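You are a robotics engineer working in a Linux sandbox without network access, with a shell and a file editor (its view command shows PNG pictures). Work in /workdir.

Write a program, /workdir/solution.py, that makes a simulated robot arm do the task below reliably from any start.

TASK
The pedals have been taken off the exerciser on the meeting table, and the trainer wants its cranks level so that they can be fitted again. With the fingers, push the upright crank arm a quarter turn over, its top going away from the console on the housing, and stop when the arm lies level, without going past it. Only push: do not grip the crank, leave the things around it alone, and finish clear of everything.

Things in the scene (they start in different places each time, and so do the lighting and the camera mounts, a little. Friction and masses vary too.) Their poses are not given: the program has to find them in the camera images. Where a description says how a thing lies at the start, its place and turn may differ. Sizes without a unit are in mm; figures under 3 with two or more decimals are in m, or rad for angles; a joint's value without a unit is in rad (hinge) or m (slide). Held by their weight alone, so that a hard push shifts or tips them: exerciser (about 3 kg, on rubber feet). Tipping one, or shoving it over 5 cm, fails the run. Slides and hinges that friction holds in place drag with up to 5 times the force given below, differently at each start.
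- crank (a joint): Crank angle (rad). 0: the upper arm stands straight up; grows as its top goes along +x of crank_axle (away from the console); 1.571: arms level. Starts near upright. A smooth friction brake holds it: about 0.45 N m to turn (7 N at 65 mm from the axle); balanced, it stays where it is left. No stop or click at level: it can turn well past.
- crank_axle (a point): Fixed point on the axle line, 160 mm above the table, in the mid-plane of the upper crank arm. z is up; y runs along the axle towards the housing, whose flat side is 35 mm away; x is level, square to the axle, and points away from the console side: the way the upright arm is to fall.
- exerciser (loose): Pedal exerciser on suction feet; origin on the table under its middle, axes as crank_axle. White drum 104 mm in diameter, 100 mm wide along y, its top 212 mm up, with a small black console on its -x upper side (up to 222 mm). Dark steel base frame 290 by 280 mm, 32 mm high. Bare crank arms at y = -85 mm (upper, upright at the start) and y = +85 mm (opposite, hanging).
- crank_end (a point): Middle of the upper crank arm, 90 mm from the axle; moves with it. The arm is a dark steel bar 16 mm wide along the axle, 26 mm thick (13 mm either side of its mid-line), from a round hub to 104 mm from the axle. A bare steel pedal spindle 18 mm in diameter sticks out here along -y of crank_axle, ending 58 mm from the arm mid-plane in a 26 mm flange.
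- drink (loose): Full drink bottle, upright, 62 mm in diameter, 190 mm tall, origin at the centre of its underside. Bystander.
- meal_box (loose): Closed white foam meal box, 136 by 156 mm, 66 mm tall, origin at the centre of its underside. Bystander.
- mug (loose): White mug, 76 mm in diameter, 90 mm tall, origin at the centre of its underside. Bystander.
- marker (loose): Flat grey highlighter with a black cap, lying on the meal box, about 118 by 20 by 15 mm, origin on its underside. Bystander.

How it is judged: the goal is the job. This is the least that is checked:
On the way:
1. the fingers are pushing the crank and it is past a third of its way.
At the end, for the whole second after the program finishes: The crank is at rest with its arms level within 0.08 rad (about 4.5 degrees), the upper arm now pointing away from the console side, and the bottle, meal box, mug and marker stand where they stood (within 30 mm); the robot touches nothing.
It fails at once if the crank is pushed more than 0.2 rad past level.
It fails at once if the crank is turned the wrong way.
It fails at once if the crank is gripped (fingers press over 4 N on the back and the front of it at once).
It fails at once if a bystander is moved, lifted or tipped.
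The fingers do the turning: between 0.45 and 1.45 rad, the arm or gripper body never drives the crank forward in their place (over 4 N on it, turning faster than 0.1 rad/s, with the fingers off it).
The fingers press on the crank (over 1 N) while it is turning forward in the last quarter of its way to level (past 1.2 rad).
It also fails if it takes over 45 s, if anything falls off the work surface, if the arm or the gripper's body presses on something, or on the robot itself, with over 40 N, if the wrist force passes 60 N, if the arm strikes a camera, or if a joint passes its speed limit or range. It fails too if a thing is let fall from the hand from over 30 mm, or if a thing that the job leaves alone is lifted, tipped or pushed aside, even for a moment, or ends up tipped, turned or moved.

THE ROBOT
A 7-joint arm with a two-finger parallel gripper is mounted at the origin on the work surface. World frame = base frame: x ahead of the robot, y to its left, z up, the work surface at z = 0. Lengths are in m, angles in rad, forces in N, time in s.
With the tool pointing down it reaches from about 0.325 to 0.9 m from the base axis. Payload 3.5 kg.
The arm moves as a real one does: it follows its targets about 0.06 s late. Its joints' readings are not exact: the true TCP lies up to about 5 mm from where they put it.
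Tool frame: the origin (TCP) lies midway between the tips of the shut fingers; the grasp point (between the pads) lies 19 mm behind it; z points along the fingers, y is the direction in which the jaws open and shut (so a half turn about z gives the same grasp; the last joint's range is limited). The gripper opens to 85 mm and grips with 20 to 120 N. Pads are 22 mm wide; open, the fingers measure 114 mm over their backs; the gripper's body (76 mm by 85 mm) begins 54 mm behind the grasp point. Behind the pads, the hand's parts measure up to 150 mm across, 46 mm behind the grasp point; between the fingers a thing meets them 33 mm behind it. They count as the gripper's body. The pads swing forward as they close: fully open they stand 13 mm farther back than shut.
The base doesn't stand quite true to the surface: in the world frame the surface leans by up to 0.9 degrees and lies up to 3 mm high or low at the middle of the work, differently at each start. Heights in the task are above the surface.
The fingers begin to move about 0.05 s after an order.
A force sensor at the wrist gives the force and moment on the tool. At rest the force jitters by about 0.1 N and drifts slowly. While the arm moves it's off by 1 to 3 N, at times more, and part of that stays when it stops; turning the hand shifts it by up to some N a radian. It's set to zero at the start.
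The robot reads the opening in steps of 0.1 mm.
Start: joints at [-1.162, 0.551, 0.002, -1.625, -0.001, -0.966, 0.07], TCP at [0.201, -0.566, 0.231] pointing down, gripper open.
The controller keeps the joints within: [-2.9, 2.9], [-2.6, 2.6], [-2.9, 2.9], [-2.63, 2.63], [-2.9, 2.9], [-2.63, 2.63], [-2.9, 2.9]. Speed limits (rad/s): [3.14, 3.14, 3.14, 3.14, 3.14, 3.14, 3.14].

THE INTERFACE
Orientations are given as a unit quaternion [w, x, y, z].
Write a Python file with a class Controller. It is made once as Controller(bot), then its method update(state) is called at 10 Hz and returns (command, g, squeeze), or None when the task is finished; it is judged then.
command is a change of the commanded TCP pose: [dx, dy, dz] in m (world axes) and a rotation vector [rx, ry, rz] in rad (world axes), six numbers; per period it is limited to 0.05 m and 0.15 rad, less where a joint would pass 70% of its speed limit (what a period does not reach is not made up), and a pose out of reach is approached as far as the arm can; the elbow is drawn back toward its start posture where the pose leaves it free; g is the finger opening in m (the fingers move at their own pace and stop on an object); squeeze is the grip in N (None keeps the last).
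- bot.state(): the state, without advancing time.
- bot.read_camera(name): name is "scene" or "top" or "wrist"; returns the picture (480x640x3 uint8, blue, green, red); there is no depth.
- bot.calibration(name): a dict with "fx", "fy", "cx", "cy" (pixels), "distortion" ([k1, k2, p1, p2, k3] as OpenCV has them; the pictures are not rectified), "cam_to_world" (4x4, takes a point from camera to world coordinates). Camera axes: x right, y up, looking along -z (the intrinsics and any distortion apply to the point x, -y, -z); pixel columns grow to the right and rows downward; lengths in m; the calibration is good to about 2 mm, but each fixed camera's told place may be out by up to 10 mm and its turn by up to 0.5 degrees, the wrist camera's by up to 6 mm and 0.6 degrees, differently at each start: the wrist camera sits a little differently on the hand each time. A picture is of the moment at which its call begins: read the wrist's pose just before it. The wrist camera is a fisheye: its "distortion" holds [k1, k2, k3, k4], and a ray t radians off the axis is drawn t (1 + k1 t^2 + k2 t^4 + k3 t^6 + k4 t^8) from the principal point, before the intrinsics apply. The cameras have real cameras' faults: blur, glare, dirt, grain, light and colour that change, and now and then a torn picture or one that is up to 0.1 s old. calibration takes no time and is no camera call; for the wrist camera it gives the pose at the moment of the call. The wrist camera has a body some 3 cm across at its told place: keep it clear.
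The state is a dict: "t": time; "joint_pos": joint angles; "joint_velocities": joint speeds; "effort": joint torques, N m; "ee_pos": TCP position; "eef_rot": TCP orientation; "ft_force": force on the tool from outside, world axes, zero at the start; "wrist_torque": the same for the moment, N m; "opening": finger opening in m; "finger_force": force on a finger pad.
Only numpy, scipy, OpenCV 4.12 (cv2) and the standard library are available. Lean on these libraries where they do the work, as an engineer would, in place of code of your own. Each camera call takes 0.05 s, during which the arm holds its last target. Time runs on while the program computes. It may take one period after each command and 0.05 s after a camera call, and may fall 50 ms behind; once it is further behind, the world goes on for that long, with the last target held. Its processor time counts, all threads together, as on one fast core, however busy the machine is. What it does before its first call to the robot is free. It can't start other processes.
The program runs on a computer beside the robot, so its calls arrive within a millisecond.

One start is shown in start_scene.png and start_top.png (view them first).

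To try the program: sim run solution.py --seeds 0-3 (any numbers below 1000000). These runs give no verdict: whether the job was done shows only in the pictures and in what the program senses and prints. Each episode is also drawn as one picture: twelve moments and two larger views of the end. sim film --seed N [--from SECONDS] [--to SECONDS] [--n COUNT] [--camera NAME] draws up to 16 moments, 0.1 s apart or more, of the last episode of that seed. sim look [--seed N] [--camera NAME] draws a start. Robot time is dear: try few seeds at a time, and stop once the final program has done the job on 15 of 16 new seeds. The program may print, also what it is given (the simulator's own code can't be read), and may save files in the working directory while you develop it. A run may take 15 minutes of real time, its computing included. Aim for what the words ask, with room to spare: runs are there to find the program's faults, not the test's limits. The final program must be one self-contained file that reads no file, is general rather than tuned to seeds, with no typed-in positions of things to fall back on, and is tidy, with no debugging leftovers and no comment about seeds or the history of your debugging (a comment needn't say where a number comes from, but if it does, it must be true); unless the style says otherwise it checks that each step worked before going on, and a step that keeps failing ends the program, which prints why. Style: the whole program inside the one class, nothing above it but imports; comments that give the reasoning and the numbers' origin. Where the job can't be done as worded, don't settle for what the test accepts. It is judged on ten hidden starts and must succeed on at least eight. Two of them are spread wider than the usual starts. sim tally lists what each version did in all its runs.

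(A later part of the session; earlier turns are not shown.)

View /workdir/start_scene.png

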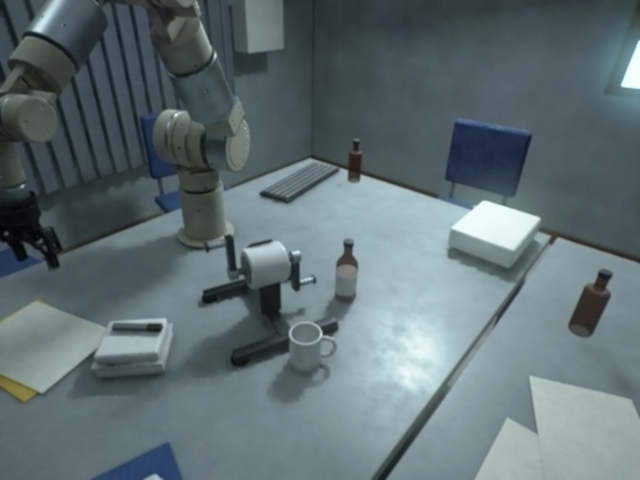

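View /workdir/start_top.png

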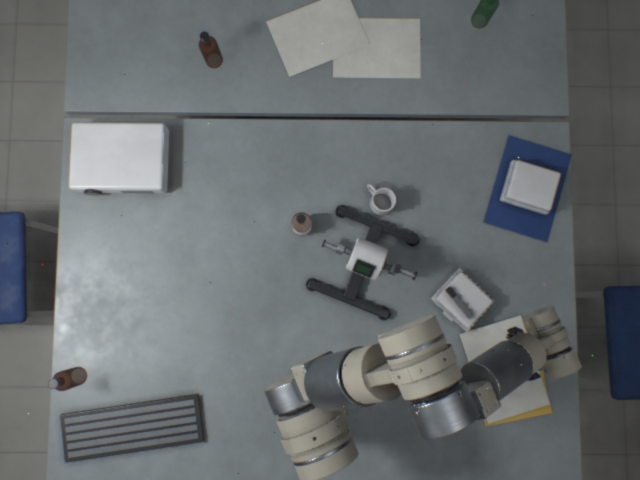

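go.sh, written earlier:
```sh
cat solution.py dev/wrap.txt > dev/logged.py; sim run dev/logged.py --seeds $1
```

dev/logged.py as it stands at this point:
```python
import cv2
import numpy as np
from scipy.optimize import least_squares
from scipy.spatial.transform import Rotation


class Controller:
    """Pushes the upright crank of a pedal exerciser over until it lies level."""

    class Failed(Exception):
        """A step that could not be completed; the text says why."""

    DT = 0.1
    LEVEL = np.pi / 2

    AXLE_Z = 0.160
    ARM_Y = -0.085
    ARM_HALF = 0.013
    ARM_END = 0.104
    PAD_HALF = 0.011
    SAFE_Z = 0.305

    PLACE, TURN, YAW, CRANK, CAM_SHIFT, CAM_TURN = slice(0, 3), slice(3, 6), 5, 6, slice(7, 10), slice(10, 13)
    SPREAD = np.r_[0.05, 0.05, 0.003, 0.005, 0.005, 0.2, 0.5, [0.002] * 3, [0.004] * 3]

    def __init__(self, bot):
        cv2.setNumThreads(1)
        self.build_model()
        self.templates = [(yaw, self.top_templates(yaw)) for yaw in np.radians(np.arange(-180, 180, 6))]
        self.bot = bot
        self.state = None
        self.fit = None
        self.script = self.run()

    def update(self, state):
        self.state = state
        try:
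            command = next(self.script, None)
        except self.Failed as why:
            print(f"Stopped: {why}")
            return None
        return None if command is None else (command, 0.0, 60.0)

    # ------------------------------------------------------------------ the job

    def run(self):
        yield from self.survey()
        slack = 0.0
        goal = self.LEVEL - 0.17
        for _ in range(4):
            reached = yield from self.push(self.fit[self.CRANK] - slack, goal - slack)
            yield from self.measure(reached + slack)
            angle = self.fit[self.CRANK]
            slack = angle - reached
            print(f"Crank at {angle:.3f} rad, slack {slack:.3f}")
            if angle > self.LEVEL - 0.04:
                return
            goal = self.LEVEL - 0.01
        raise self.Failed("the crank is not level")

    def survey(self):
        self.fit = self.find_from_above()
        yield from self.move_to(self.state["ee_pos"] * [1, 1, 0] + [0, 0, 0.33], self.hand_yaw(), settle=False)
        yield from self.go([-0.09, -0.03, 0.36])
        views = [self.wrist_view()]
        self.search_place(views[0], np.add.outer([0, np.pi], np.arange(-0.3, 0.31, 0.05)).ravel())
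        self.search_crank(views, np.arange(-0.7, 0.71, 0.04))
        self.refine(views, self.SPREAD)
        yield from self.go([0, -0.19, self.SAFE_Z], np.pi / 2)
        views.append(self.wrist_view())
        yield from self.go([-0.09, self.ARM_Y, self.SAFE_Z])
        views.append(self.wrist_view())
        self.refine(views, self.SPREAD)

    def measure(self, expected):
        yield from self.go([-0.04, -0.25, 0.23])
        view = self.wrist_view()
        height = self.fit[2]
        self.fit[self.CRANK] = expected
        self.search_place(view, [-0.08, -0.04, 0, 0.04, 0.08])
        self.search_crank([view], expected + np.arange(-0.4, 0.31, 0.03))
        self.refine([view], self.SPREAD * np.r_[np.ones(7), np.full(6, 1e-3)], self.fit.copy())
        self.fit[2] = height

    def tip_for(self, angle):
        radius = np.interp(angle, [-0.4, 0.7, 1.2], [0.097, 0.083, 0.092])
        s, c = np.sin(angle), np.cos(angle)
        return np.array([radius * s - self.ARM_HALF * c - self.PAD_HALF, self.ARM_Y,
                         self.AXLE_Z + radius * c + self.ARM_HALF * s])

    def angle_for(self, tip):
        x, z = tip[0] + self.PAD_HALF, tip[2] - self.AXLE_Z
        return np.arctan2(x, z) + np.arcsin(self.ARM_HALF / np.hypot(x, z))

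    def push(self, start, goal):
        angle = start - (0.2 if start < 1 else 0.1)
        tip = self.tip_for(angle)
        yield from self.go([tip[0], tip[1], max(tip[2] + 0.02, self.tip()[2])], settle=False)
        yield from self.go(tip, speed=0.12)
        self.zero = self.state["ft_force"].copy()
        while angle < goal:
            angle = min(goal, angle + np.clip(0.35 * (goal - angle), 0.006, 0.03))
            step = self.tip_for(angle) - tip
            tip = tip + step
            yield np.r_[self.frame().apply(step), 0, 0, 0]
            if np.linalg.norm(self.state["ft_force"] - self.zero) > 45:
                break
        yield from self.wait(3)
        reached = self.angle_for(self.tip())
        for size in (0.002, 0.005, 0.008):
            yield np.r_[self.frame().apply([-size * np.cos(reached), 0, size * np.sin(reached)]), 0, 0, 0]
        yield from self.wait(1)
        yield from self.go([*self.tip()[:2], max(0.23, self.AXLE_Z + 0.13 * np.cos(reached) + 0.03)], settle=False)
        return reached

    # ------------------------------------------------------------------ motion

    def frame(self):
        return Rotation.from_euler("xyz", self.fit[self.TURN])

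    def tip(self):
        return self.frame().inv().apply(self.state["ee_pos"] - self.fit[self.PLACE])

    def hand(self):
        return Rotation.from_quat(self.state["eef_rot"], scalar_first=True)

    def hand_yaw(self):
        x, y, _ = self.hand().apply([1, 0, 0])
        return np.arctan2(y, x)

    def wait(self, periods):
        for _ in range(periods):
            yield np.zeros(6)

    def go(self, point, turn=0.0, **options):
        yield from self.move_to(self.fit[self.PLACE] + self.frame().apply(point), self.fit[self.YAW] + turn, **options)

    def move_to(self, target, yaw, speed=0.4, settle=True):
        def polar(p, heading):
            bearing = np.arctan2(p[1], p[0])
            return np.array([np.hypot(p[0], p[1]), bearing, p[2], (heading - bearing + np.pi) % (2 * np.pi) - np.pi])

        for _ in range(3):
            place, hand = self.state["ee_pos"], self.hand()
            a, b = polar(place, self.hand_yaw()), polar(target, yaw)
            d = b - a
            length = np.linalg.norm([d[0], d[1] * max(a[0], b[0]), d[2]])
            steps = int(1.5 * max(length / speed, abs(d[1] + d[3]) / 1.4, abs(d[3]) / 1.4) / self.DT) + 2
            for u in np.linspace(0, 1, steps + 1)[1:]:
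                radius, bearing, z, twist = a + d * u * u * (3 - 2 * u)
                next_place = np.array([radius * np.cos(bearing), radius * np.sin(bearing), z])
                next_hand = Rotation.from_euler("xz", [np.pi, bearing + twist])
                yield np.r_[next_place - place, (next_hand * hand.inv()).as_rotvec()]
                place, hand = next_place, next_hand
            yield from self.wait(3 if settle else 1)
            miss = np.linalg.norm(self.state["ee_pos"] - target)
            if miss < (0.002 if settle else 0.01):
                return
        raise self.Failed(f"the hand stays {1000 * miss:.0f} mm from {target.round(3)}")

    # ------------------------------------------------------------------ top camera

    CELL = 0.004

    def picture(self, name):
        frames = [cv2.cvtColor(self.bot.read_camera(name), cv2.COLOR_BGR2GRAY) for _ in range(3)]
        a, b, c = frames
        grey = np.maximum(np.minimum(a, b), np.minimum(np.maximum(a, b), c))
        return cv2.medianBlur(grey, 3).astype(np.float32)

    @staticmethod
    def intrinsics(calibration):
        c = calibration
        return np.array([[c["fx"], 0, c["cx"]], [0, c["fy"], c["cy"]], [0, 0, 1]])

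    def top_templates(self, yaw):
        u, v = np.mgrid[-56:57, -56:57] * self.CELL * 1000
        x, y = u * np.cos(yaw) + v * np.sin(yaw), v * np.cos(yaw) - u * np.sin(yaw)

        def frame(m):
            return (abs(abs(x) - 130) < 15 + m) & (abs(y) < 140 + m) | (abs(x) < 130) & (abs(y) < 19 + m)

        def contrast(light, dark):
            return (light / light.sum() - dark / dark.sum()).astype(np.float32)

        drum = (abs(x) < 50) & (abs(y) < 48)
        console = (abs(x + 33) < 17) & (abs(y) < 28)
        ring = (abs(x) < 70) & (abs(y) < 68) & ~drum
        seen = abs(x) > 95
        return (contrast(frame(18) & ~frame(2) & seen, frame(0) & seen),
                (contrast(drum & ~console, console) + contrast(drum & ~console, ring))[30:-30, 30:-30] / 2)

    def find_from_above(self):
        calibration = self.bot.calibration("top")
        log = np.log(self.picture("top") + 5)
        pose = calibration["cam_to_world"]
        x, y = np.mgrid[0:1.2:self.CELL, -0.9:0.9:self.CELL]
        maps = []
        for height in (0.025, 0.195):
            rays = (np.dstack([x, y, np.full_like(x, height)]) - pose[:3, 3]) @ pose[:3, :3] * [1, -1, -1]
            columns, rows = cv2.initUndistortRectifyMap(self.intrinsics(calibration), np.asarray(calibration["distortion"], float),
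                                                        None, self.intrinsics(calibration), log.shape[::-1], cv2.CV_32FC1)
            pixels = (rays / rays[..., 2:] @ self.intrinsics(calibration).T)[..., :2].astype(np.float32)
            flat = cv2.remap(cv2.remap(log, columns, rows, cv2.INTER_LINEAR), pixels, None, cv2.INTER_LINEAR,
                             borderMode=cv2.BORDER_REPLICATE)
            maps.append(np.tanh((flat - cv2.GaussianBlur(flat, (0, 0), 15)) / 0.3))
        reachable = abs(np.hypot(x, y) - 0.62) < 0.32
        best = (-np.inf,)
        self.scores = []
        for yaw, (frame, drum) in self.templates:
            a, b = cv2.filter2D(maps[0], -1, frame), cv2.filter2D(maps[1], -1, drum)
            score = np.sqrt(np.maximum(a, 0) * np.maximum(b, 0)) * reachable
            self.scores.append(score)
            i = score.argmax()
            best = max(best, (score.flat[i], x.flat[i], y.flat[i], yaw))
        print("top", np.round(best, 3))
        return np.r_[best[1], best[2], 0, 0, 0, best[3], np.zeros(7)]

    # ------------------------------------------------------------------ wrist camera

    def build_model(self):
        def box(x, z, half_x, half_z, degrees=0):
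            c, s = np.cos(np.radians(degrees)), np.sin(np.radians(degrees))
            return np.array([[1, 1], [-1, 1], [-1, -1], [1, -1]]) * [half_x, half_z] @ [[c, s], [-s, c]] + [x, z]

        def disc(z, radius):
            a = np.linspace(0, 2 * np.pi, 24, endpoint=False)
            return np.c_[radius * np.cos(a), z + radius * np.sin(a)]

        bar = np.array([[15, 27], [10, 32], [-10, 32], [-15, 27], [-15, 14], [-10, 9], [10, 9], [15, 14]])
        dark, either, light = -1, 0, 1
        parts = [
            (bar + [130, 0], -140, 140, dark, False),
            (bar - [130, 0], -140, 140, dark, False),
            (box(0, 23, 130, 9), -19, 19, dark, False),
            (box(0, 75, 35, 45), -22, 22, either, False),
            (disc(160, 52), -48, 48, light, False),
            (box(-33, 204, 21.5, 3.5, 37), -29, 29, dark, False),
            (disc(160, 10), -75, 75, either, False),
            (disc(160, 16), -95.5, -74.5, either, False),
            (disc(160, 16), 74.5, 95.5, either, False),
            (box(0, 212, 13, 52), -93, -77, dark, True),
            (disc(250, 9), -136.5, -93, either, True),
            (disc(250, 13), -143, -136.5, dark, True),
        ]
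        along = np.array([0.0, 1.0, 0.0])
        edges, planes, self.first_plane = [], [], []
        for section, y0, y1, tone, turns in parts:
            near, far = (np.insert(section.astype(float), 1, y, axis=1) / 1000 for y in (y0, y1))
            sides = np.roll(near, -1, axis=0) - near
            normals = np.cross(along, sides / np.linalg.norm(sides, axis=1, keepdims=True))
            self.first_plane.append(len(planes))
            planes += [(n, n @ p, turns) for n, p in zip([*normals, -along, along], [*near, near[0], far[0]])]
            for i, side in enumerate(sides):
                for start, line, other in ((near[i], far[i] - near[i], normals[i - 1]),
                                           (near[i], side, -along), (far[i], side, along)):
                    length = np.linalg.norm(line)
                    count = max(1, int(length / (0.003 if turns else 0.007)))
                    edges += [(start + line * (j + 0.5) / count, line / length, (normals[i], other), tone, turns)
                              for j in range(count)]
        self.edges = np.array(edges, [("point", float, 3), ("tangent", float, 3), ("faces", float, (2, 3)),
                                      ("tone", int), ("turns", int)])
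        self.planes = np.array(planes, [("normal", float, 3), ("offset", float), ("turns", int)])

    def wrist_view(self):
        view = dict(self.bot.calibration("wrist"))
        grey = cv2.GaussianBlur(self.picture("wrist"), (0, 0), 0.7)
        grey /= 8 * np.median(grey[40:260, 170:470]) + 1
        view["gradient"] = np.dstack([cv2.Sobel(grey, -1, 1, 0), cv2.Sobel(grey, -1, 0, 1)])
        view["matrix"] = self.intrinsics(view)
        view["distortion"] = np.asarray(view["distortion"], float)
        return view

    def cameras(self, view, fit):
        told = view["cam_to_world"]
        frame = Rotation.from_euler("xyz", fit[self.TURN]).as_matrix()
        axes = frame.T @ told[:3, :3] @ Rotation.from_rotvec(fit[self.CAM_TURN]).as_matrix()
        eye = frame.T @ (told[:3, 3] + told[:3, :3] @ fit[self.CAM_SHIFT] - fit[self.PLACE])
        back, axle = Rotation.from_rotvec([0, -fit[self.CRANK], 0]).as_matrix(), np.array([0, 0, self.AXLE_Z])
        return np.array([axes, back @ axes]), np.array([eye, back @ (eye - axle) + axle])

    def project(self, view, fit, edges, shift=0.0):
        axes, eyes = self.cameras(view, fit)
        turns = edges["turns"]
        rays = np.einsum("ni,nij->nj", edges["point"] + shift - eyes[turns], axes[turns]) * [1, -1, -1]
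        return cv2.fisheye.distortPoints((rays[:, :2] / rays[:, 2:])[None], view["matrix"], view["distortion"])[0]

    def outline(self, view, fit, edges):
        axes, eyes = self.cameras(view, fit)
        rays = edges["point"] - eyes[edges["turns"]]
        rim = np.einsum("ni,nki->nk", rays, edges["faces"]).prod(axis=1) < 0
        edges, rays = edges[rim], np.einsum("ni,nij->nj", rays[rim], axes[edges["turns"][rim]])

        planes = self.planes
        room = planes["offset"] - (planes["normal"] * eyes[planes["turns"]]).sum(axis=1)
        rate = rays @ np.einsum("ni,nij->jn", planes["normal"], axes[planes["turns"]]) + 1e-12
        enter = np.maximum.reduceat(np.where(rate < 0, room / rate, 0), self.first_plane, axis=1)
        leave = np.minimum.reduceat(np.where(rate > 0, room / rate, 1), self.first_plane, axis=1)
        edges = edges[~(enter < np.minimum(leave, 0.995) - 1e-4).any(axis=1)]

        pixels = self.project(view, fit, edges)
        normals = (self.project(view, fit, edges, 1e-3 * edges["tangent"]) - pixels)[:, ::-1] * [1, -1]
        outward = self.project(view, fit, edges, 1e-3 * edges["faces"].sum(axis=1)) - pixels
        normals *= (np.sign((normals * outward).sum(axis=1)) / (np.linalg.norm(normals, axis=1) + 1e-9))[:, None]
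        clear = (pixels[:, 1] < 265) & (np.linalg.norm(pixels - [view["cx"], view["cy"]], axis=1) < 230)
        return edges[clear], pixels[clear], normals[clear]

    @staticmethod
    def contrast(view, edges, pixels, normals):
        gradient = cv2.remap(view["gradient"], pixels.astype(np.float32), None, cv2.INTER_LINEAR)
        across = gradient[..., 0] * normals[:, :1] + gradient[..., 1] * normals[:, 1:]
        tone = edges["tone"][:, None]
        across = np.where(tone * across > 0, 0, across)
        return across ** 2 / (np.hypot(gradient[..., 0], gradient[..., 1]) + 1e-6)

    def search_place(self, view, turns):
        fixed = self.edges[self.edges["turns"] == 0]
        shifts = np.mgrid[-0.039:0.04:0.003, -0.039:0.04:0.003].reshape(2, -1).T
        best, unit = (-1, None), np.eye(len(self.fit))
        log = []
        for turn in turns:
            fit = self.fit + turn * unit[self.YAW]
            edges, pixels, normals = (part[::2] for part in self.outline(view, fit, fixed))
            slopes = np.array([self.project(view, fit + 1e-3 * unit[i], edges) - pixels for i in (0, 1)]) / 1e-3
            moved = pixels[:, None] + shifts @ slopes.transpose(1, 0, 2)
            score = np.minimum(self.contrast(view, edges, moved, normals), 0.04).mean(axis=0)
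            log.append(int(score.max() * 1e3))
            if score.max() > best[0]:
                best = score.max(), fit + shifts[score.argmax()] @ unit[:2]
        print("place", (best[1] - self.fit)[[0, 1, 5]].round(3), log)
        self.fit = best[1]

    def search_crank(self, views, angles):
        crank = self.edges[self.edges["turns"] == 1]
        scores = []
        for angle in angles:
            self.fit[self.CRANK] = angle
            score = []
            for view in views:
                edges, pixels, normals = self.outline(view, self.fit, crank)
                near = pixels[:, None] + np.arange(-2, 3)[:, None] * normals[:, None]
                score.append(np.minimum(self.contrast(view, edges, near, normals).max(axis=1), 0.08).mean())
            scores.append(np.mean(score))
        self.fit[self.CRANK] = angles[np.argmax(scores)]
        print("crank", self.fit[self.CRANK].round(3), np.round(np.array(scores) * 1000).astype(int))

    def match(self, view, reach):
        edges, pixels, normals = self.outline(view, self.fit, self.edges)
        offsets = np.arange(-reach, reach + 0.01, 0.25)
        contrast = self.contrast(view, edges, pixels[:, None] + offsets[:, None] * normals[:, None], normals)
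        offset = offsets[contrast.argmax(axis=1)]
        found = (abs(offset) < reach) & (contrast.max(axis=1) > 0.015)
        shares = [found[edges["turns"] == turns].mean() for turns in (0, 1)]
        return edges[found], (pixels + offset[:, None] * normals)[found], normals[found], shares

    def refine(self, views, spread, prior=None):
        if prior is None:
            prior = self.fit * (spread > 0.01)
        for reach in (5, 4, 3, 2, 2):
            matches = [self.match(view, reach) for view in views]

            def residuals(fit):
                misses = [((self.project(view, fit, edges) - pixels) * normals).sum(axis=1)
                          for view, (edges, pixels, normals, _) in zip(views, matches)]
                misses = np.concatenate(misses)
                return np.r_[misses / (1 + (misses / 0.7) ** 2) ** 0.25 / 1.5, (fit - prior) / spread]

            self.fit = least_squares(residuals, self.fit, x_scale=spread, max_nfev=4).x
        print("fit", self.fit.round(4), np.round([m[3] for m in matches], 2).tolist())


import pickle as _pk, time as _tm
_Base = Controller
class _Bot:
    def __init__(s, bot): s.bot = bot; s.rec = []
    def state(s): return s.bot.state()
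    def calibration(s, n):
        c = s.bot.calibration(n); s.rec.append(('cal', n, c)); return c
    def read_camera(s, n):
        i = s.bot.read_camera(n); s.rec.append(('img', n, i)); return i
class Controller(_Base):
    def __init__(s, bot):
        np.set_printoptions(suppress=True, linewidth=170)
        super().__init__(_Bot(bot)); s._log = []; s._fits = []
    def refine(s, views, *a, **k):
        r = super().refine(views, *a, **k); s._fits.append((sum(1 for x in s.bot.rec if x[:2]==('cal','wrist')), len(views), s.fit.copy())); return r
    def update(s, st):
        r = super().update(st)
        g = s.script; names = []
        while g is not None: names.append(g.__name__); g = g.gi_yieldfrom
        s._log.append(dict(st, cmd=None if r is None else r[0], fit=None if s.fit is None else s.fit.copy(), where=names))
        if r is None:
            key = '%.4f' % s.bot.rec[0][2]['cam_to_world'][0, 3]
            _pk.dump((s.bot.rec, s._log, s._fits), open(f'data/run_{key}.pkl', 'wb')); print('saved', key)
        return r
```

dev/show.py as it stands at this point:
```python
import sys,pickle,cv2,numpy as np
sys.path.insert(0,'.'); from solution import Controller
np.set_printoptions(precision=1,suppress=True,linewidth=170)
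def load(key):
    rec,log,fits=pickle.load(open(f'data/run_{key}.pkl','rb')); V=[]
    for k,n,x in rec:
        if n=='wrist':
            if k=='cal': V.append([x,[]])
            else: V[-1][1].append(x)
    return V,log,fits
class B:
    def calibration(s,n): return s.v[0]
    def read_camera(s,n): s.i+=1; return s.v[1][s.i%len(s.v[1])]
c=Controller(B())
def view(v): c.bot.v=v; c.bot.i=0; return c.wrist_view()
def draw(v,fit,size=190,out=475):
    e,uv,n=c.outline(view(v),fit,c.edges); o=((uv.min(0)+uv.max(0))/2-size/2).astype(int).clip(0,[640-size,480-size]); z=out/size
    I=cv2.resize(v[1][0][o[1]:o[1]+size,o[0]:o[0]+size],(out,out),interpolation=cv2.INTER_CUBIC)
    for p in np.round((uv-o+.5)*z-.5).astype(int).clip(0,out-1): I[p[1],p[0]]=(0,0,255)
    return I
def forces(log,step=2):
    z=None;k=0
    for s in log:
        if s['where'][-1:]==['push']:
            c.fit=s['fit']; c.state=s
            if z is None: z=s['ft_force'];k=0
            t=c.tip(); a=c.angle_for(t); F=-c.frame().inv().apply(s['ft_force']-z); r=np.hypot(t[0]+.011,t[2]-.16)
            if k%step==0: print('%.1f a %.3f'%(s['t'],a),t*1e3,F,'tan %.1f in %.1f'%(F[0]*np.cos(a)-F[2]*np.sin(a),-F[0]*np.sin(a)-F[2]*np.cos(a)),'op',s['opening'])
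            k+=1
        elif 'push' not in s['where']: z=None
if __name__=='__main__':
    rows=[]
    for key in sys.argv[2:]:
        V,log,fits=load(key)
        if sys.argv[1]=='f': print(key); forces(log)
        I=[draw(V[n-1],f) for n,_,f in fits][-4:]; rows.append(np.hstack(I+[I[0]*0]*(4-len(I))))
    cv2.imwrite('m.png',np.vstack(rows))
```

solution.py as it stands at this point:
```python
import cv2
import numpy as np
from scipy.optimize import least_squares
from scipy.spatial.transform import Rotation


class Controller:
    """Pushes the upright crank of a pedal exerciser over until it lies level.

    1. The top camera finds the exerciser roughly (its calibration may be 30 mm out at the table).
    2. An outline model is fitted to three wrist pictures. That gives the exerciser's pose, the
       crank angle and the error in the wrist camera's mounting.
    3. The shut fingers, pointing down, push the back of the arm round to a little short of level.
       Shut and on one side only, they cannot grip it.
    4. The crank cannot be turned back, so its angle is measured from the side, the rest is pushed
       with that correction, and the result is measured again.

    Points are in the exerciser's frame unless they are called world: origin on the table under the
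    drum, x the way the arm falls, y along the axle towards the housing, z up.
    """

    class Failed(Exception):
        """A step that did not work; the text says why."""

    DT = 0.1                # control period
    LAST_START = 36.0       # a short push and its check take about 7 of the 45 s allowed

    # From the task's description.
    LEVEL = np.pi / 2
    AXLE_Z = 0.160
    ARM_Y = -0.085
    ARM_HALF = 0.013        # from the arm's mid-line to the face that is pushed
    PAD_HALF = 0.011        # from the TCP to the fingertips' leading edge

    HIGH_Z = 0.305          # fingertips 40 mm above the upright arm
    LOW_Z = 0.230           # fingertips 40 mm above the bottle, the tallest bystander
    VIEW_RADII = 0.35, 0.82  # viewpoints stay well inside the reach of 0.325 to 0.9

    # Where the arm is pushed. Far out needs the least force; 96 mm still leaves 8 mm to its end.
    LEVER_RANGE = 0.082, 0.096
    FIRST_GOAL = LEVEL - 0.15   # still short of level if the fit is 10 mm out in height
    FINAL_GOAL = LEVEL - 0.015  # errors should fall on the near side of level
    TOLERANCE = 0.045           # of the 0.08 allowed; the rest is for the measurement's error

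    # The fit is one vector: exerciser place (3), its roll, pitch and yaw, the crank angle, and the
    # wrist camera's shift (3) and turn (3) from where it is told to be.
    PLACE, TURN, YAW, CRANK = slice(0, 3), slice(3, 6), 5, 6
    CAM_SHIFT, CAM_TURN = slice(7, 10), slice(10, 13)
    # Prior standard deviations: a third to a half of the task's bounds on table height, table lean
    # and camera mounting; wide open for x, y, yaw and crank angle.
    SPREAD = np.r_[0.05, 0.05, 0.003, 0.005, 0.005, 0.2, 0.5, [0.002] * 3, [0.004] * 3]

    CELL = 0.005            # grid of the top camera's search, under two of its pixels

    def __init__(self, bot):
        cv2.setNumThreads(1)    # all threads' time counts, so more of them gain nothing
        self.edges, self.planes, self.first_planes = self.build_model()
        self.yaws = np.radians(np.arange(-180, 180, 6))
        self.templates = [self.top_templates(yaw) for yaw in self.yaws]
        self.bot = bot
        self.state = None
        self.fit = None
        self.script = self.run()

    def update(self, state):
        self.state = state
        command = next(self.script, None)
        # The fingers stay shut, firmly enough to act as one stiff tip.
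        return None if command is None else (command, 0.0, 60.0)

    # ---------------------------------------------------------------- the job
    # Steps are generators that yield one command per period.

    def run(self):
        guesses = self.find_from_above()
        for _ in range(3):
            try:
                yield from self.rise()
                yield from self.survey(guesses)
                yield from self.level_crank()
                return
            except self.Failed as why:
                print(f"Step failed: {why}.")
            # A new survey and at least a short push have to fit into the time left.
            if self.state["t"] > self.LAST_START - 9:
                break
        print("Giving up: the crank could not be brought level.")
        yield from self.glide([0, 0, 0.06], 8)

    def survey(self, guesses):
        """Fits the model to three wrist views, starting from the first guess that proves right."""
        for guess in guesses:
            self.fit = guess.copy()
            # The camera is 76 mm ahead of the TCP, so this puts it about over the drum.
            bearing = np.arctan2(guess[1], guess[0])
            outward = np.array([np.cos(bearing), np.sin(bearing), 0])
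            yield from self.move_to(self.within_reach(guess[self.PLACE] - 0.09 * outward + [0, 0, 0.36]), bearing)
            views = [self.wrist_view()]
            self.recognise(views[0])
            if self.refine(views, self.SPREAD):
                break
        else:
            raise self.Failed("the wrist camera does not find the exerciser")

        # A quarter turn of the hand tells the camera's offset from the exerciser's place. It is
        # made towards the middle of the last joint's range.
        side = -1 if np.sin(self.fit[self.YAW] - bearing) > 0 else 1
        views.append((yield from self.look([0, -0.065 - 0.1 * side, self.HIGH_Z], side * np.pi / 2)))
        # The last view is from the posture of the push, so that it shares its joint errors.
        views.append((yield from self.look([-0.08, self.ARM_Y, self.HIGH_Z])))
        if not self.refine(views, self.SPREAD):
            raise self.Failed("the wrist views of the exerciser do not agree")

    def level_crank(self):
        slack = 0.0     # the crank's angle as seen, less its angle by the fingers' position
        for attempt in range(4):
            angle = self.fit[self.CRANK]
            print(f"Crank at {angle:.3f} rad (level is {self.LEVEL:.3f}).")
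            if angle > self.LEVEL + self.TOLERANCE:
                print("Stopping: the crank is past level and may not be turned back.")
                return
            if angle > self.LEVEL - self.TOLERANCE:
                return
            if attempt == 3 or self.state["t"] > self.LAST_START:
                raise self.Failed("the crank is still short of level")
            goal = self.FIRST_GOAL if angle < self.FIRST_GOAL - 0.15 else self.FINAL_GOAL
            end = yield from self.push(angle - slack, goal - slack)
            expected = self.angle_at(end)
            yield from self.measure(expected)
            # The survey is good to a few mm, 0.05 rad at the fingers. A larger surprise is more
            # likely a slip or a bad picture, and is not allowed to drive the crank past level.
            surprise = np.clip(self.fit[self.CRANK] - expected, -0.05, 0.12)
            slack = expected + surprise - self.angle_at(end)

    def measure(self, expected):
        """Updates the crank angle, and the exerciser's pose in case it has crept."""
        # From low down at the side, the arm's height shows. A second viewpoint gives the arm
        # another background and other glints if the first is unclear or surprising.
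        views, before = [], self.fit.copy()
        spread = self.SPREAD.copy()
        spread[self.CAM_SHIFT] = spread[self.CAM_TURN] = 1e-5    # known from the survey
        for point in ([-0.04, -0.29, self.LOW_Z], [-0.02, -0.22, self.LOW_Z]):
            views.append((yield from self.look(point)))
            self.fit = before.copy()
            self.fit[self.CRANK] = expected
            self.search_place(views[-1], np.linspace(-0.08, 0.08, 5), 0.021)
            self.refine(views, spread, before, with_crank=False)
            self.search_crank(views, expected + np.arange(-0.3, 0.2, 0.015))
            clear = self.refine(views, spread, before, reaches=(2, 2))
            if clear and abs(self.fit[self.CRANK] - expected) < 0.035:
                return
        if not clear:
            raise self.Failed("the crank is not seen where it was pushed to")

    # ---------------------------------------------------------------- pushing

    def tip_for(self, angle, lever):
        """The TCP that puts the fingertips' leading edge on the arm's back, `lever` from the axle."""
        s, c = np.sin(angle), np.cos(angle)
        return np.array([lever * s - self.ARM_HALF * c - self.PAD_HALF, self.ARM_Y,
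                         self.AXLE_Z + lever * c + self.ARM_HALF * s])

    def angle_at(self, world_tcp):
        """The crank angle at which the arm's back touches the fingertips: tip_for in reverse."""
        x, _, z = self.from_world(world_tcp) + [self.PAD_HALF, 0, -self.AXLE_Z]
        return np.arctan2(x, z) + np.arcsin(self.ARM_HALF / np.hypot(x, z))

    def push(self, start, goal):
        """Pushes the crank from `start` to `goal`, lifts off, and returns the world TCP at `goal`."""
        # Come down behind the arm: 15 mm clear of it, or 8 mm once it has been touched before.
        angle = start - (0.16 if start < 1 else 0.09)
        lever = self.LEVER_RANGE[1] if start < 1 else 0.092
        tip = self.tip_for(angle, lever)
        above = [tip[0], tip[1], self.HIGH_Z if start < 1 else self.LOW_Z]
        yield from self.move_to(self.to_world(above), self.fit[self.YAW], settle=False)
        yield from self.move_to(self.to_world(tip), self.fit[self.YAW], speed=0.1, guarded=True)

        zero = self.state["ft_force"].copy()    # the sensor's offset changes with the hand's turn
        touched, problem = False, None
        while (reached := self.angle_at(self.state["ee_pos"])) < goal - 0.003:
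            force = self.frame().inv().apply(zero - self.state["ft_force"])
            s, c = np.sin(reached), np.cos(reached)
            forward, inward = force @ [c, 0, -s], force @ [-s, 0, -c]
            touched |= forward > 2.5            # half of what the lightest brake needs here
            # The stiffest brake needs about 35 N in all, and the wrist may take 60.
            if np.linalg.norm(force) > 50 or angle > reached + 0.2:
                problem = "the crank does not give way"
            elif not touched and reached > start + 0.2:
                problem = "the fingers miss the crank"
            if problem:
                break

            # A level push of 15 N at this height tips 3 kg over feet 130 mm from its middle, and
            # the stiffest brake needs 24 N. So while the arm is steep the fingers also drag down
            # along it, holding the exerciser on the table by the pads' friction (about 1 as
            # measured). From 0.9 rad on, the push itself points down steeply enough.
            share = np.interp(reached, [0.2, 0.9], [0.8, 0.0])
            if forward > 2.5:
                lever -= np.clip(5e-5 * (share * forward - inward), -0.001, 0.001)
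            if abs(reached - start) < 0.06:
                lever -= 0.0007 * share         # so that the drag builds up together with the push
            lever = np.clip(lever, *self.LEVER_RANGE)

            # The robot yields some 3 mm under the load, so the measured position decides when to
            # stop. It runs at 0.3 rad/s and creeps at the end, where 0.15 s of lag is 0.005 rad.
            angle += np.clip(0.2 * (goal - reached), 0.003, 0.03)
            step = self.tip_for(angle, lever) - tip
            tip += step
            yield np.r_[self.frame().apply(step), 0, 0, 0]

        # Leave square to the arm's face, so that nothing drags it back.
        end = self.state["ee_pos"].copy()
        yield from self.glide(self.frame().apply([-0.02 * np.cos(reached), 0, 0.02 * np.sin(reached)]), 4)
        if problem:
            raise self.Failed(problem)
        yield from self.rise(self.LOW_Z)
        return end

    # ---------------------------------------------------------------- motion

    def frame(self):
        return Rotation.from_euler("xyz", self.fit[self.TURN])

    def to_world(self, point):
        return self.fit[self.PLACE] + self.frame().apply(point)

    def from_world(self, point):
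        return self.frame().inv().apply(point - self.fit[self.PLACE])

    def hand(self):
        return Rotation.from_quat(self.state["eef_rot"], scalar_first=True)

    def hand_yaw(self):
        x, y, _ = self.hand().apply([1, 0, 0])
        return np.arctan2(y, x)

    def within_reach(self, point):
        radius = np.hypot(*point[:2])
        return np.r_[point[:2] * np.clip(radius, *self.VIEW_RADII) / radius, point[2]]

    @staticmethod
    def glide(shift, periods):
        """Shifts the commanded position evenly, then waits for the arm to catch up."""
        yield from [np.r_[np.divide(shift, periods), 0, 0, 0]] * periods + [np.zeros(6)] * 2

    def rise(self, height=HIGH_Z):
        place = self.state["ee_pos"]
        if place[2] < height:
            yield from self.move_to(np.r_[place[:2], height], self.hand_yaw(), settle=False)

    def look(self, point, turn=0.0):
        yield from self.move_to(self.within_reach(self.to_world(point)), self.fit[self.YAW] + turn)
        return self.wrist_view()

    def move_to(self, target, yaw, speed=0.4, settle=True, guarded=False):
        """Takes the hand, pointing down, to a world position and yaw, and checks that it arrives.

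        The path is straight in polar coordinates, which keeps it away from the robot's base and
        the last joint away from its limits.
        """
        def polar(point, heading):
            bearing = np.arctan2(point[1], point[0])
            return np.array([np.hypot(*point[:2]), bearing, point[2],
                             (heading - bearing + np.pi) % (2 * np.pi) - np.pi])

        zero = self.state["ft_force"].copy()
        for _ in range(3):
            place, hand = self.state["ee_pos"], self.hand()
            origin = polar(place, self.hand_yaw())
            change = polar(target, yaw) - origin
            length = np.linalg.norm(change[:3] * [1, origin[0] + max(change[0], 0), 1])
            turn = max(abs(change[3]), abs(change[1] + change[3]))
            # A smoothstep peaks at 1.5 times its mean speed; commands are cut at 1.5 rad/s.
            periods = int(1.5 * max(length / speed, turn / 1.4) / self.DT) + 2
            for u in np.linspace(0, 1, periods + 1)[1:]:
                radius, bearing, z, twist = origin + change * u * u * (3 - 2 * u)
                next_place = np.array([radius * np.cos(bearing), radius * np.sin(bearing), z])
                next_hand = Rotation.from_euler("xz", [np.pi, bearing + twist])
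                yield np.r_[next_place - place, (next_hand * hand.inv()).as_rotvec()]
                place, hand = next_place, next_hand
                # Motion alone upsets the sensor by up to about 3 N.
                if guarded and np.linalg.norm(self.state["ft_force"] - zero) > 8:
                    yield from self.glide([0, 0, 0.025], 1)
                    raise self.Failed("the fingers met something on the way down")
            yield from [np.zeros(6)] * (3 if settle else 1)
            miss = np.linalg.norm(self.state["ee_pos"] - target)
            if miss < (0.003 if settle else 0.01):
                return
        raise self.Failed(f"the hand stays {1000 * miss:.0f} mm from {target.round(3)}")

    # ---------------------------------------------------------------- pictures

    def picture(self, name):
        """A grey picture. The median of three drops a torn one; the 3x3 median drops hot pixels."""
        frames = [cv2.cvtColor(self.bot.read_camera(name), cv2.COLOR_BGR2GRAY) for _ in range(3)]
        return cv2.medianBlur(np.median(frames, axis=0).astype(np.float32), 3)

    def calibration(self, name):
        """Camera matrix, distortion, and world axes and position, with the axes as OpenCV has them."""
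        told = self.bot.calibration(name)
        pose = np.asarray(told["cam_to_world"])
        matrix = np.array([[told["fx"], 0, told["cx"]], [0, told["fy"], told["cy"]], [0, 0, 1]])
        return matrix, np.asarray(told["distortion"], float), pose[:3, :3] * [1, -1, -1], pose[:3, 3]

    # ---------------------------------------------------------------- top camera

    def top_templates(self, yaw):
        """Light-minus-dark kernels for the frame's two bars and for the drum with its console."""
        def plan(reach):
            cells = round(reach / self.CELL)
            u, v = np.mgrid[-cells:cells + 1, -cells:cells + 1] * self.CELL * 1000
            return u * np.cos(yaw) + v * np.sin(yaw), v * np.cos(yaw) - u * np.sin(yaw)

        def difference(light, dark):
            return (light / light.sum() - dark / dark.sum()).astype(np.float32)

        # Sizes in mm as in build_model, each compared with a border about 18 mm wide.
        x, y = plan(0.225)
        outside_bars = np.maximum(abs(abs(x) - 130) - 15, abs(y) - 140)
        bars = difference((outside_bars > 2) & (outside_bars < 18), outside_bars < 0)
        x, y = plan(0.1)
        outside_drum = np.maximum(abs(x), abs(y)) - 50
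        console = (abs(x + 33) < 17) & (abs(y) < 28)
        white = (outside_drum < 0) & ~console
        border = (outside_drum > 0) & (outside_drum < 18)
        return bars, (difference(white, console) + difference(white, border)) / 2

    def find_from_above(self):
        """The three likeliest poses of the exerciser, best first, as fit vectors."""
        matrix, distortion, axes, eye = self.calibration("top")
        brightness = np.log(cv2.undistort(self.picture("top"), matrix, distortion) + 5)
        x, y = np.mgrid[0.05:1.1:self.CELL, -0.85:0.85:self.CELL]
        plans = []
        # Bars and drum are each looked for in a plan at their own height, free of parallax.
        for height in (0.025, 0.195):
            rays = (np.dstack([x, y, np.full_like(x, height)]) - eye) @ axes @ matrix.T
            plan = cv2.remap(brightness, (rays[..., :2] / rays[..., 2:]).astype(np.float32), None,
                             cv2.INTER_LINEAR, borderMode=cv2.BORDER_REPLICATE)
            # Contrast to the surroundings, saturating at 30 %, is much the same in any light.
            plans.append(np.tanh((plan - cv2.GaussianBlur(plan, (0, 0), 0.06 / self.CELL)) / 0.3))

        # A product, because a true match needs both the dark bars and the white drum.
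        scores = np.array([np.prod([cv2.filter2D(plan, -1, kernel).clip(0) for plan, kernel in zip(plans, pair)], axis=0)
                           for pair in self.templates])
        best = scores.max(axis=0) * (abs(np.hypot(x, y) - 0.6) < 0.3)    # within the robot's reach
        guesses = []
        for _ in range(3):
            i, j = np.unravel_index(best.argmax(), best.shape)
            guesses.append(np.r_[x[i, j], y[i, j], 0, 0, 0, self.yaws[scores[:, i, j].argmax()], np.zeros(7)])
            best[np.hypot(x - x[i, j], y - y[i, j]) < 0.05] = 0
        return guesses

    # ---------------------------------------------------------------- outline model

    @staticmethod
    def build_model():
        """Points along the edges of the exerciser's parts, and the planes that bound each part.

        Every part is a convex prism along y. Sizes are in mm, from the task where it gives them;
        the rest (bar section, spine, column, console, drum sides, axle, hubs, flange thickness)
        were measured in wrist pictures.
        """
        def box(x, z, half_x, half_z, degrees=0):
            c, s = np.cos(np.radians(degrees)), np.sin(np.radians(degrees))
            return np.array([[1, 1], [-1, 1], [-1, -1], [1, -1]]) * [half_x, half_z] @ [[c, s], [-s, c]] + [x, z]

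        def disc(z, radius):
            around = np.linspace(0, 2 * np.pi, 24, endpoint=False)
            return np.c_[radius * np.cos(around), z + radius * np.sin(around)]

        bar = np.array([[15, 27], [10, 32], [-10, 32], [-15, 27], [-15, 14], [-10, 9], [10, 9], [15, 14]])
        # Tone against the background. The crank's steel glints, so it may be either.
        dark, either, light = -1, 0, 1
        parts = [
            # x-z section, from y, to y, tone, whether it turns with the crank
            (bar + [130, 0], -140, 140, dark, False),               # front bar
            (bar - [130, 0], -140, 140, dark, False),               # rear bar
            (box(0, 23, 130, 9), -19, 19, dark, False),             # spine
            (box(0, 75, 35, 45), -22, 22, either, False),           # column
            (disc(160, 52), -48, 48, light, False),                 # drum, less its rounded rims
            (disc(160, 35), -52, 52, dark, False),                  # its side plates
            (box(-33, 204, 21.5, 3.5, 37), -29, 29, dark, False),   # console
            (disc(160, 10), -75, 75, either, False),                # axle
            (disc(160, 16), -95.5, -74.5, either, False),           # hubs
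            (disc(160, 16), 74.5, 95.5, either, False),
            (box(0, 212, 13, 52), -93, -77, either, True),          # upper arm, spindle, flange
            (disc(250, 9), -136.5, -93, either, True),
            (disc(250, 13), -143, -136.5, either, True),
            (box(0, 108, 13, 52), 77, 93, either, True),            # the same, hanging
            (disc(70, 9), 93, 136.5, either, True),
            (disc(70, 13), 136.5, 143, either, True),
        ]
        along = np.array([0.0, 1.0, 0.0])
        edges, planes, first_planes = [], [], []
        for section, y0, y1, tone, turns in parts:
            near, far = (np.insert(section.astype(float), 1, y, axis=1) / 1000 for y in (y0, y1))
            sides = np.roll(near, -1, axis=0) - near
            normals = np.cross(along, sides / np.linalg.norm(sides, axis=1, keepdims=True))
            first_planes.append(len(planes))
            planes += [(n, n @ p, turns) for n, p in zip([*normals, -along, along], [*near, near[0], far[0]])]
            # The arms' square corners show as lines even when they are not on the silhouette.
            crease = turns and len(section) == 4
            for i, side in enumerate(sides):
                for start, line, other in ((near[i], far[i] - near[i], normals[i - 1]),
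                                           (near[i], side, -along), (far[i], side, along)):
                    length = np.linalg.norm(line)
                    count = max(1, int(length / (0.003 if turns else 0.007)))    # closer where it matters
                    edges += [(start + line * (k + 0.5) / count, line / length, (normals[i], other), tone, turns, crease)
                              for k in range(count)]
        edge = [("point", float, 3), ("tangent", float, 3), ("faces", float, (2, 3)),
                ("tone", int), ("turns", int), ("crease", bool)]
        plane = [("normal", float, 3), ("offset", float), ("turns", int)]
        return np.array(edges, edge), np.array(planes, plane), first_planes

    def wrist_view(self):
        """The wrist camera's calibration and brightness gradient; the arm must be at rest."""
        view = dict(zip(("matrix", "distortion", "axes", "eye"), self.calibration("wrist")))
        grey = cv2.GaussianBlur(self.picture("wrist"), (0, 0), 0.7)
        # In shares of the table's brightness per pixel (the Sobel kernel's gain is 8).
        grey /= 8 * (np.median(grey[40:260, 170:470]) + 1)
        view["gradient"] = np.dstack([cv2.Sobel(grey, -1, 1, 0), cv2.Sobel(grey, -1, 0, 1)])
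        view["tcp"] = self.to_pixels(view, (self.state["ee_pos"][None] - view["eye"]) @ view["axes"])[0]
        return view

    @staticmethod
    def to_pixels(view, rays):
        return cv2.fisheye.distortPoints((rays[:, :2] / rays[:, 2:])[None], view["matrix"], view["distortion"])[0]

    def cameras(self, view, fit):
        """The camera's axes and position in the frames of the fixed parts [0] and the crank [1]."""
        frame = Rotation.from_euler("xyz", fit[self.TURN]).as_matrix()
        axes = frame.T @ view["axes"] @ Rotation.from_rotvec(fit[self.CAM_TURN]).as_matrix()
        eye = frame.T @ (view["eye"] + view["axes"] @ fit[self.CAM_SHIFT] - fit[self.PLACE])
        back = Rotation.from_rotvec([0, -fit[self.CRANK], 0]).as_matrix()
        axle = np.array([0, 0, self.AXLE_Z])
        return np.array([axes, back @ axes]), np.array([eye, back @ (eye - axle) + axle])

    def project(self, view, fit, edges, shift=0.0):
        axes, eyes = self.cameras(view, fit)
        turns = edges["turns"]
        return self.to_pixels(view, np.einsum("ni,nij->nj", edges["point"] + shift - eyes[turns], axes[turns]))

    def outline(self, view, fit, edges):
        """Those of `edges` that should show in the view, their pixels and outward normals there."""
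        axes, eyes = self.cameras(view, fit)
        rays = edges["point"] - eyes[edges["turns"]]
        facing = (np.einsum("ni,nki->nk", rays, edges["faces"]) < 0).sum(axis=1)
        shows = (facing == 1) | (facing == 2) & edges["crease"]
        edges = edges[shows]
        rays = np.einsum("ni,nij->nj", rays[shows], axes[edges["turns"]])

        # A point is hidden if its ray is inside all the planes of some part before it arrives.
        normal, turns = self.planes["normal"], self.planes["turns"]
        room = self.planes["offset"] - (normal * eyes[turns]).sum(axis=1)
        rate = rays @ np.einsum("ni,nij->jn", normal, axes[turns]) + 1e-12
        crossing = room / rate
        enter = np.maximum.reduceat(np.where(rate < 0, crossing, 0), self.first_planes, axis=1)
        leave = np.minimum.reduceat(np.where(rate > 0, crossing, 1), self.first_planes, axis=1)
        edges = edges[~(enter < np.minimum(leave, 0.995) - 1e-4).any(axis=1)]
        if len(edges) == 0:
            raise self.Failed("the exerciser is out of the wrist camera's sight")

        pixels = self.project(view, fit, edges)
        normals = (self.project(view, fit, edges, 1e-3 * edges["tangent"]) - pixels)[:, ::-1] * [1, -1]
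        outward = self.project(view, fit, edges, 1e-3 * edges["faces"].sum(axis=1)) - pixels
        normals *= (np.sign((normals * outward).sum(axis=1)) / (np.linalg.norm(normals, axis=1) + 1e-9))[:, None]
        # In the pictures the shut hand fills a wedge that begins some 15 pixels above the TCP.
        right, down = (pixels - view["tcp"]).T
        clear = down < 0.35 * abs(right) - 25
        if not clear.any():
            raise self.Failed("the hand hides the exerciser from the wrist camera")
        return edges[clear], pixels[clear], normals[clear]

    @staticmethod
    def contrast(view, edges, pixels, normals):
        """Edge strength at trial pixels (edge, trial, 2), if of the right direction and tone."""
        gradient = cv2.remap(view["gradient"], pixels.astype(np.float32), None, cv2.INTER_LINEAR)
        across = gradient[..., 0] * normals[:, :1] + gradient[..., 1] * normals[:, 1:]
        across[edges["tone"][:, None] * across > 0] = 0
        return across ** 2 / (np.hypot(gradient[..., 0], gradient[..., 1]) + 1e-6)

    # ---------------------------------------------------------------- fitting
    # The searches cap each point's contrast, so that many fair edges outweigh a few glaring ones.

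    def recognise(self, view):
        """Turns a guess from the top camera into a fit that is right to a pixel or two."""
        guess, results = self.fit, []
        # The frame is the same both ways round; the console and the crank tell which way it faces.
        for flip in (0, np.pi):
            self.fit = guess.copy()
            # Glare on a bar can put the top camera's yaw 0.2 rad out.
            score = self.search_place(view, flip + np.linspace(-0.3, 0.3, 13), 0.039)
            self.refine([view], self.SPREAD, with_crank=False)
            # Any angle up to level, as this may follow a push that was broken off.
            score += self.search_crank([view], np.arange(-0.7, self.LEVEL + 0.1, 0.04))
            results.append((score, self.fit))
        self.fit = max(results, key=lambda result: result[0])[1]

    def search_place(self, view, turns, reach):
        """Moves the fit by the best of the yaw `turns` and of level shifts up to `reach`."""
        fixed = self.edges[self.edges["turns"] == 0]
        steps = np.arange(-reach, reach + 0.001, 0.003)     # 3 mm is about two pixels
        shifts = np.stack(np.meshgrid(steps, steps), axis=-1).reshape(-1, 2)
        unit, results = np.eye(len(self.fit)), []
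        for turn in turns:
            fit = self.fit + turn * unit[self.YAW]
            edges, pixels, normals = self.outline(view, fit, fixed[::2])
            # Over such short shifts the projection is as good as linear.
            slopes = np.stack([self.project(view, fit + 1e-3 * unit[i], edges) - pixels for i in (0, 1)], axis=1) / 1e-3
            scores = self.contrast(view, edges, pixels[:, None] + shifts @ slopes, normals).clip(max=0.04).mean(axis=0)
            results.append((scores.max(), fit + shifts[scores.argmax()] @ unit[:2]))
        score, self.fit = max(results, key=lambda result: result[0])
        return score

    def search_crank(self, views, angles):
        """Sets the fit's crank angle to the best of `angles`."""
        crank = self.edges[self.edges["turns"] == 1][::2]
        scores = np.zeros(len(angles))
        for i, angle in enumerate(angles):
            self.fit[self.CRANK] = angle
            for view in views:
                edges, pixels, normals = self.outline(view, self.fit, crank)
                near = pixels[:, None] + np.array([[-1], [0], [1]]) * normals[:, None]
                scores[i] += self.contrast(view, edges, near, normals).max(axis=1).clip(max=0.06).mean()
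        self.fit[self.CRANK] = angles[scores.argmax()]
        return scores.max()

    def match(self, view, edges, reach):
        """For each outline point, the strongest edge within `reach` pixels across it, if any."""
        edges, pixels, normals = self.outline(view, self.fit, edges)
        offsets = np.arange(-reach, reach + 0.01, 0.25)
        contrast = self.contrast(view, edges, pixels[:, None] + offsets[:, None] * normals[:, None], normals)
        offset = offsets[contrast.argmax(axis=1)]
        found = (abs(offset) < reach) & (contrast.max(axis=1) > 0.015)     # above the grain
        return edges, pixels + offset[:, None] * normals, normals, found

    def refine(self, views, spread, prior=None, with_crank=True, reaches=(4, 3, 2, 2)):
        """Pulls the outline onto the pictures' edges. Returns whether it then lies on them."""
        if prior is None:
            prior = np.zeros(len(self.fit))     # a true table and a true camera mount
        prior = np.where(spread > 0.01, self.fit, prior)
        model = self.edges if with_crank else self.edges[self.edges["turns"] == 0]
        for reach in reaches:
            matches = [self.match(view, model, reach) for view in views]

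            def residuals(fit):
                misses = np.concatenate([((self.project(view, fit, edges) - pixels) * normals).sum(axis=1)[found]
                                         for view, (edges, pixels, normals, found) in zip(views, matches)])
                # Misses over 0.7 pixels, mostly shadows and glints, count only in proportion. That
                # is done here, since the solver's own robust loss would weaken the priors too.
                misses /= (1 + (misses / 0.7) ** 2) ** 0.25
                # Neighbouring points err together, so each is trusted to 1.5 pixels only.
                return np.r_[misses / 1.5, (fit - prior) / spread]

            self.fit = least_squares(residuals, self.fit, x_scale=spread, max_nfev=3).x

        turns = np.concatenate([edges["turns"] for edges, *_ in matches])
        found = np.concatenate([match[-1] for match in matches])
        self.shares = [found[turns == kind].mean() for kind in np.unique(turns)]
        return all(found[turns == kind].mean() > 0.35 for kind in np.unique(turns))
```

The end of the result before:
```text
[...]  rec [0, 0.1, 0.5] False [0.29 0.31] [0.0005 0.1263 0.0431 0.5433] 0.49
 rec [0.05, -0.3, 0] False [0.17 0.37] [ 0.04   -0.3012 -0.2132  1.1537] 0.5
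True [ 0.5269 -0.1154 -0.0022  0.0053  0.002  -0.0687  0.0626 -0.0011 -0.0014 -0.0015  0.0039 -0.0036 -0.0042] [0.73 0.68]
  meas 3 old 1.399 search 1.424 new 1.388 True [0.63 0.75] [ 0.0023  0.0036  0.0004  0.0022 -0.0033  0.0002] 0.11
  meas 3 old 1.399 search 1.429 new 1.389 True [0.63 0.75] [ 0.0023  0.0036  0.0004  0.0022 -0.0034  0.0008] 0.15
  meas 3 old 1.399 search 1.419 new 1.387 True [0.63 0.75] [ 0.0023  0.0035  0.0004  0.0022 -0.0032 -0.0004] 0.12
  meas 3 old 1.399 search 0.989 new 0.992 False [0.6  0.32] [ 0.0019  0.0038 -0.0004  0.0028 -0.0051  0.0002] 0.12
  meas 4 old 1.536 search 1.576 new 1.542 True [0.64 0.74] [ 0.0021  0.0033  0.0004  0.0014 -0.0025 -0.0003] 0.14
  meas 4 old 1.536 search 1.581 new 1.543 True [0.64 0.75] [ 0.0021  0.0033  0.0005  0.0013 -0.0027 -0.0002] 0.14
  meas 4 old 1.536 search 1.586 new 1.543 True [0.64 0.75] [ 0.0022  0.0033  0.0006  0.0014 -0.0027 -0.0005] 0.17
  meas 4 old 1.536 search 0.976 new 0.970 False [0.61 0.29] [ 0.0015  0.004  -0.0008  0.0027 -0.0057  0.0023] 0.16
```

```bash
cd /workdir; sed -i 's/before, reaches=(2, 2))/before, reaches=(3, 2, 2))/; s/mean() > 0.35 for kind/mean() > 0.42 for kind/; s/FINAL_GOAL = LEVEL - 0.015 /FINAL_GOAL = LEVEL - 0.025 /' solution.py
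python3 - <<'E'
s=open('dev/wrap.txt').read()
s=s.replace("s.fit.copy())); return r","s.fit.copy()))\n        if k.get('with_crank', True): print('  t %.1f n %d' % (s.state['t'], len(views)), r, np.round(s.shares, 2), s.fit.round(4))\n        return r\n    def measure(s, e):\n        print('  expected %.3f' % e); yield from super().measure(e)")
s=s.replace("            key =","            for n in ('scene', 'top'): s.bot.calibration(n); [s.bot.read_camera(n) for _ in range(3)]\n            key =")
s=s.replace("'%.4f' % s.bot.rec[0][2]['cam_to_world'][0, 3]","'%.5f' % s.bot.rec[0][2]['cam_to_world'][0, 3]")
open('dev/wrap.txt','w').write(s)
s=open('dev/show.py').read()
s=s.replace("def view(v): c.bot.v=v; c.bot.i=0; return c.wrist_view()","def view(v):\n    c.bot.v=v; c.bot.i=0; T=v[0]['cam_to_world']; c.state={'ee_pos':T[:3,3]+T[:3,:3]@[-.0202,-.0285,-.161]}; return c.wrist_view()")
s=s.replace("t=c.tip(); a=c.angle_for(t)","t=c.from_world(s['ee_pos']); a=c.angle_at(s['ee_pos'])").replace("'op',s['opening']","'r %.1f'%(1e3*np.sqrt(r*r-.013**2))").replace("step=2","step=3")
s=s.replace("for n,_,f in fits][-4:]","for n,f in {n:f for n,_,f in fits}.items()][-4:]").replace("size=190","size=210")
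open('dev/show.py','w').write(s)
E
sh dev/go.sh 9,11,22,23
```

```text
seed 9: stopped at 0.92 s: the program stopped with an error, or used up its computing time (0.92 s, 0.28 s of it while the program computed)
  peaks (forces smoothed over 0.04 s; joint_speed as a share of its limit): {'wrist_N': 2.08, 'joint_speed': 0.17}
  printed:
    Traceback (most recent call last):
      File "/workdir/dev/logged.py", line 585, in update
        while g is not None: names.append(g.__name__); g = g.gi_yieldfrom
                                          ^^^^^^^^^^
    AttributeError: 'list_iterator' object has no attribute '__name__'. Did you mean: '__ne__'?
seed 11: stopped at 0.87 s: the program stopped with an error, or used up its computing time (0.87 s, 0.32 s of it while the program computed)
  peaks (forces smoothed over 0.04 s; joint_speed as a share of its limit): {'wrist_N': 2.48, 'joint_speed': 0.19}
  printed:
    Traceback (most recent call last):
      File "/workdir/dev/logged.py", line 585, in update
        while g is not None: names.append(g.__name__); g = g.gi_yieldfrom
                                          ^^^^^^^^^^
    AttributeError: 'list_iterator' object has no attribute '__name__'. Did you mean: '__ne__'?
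seed 22: stopped at 0.85 s: the program stopped with an error, or used up its computing time (0.85 s, 0.3 s of it while the program computed)
  peaks (forces smoothed over 0.04 s; joint_speed as a share of its limit): {'wrist_N': 2.16, 'joint_speed': 0.18}
  printed:
    Traceback (most recent call last):
      File "/workdir/dev/logged.py", line 585, in update
        while g is not None: names.append(g.__name__); g = g.gi_yieldfrom
                                          ^^^^^^^^^^
    AttributeError: 'list_iterator' object has no attribute '__name__'. Did you mean: '__ne__'?
seed 23: stopped at 0.83 s: the program stopped with an error, or used up its computing time (0.83 s, 0.28 s of it while the program computed)
  peaks (forces smoothed over 0.04 s; joint_speed as a share of its limit): {'wrist_N': 2.13, 'joint_speed': 0.18}
  printed:
    Traceback (most recent call last):
      File "/workdir/dev/logged.py", line 585, in update
        while g is not None: names.append(g.__name__); g = g.gi_yieldfrom
                                          ^^^^^^^^^^
    AttributeError: 'list_iterator' object has no attribute '__name__'. Did you mean: '__ne__'?
seed 9 drawn, picture: /workdir/pics/film_9_9.png
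seed 11 drawn, picture: /workdir/pics/film_9_11.png
seed 22 drawn, picture: /workdir/pics/film_9_22.png
seed 23 drawn, picture: /workdir/pics/film_9_23.png
4 run
```

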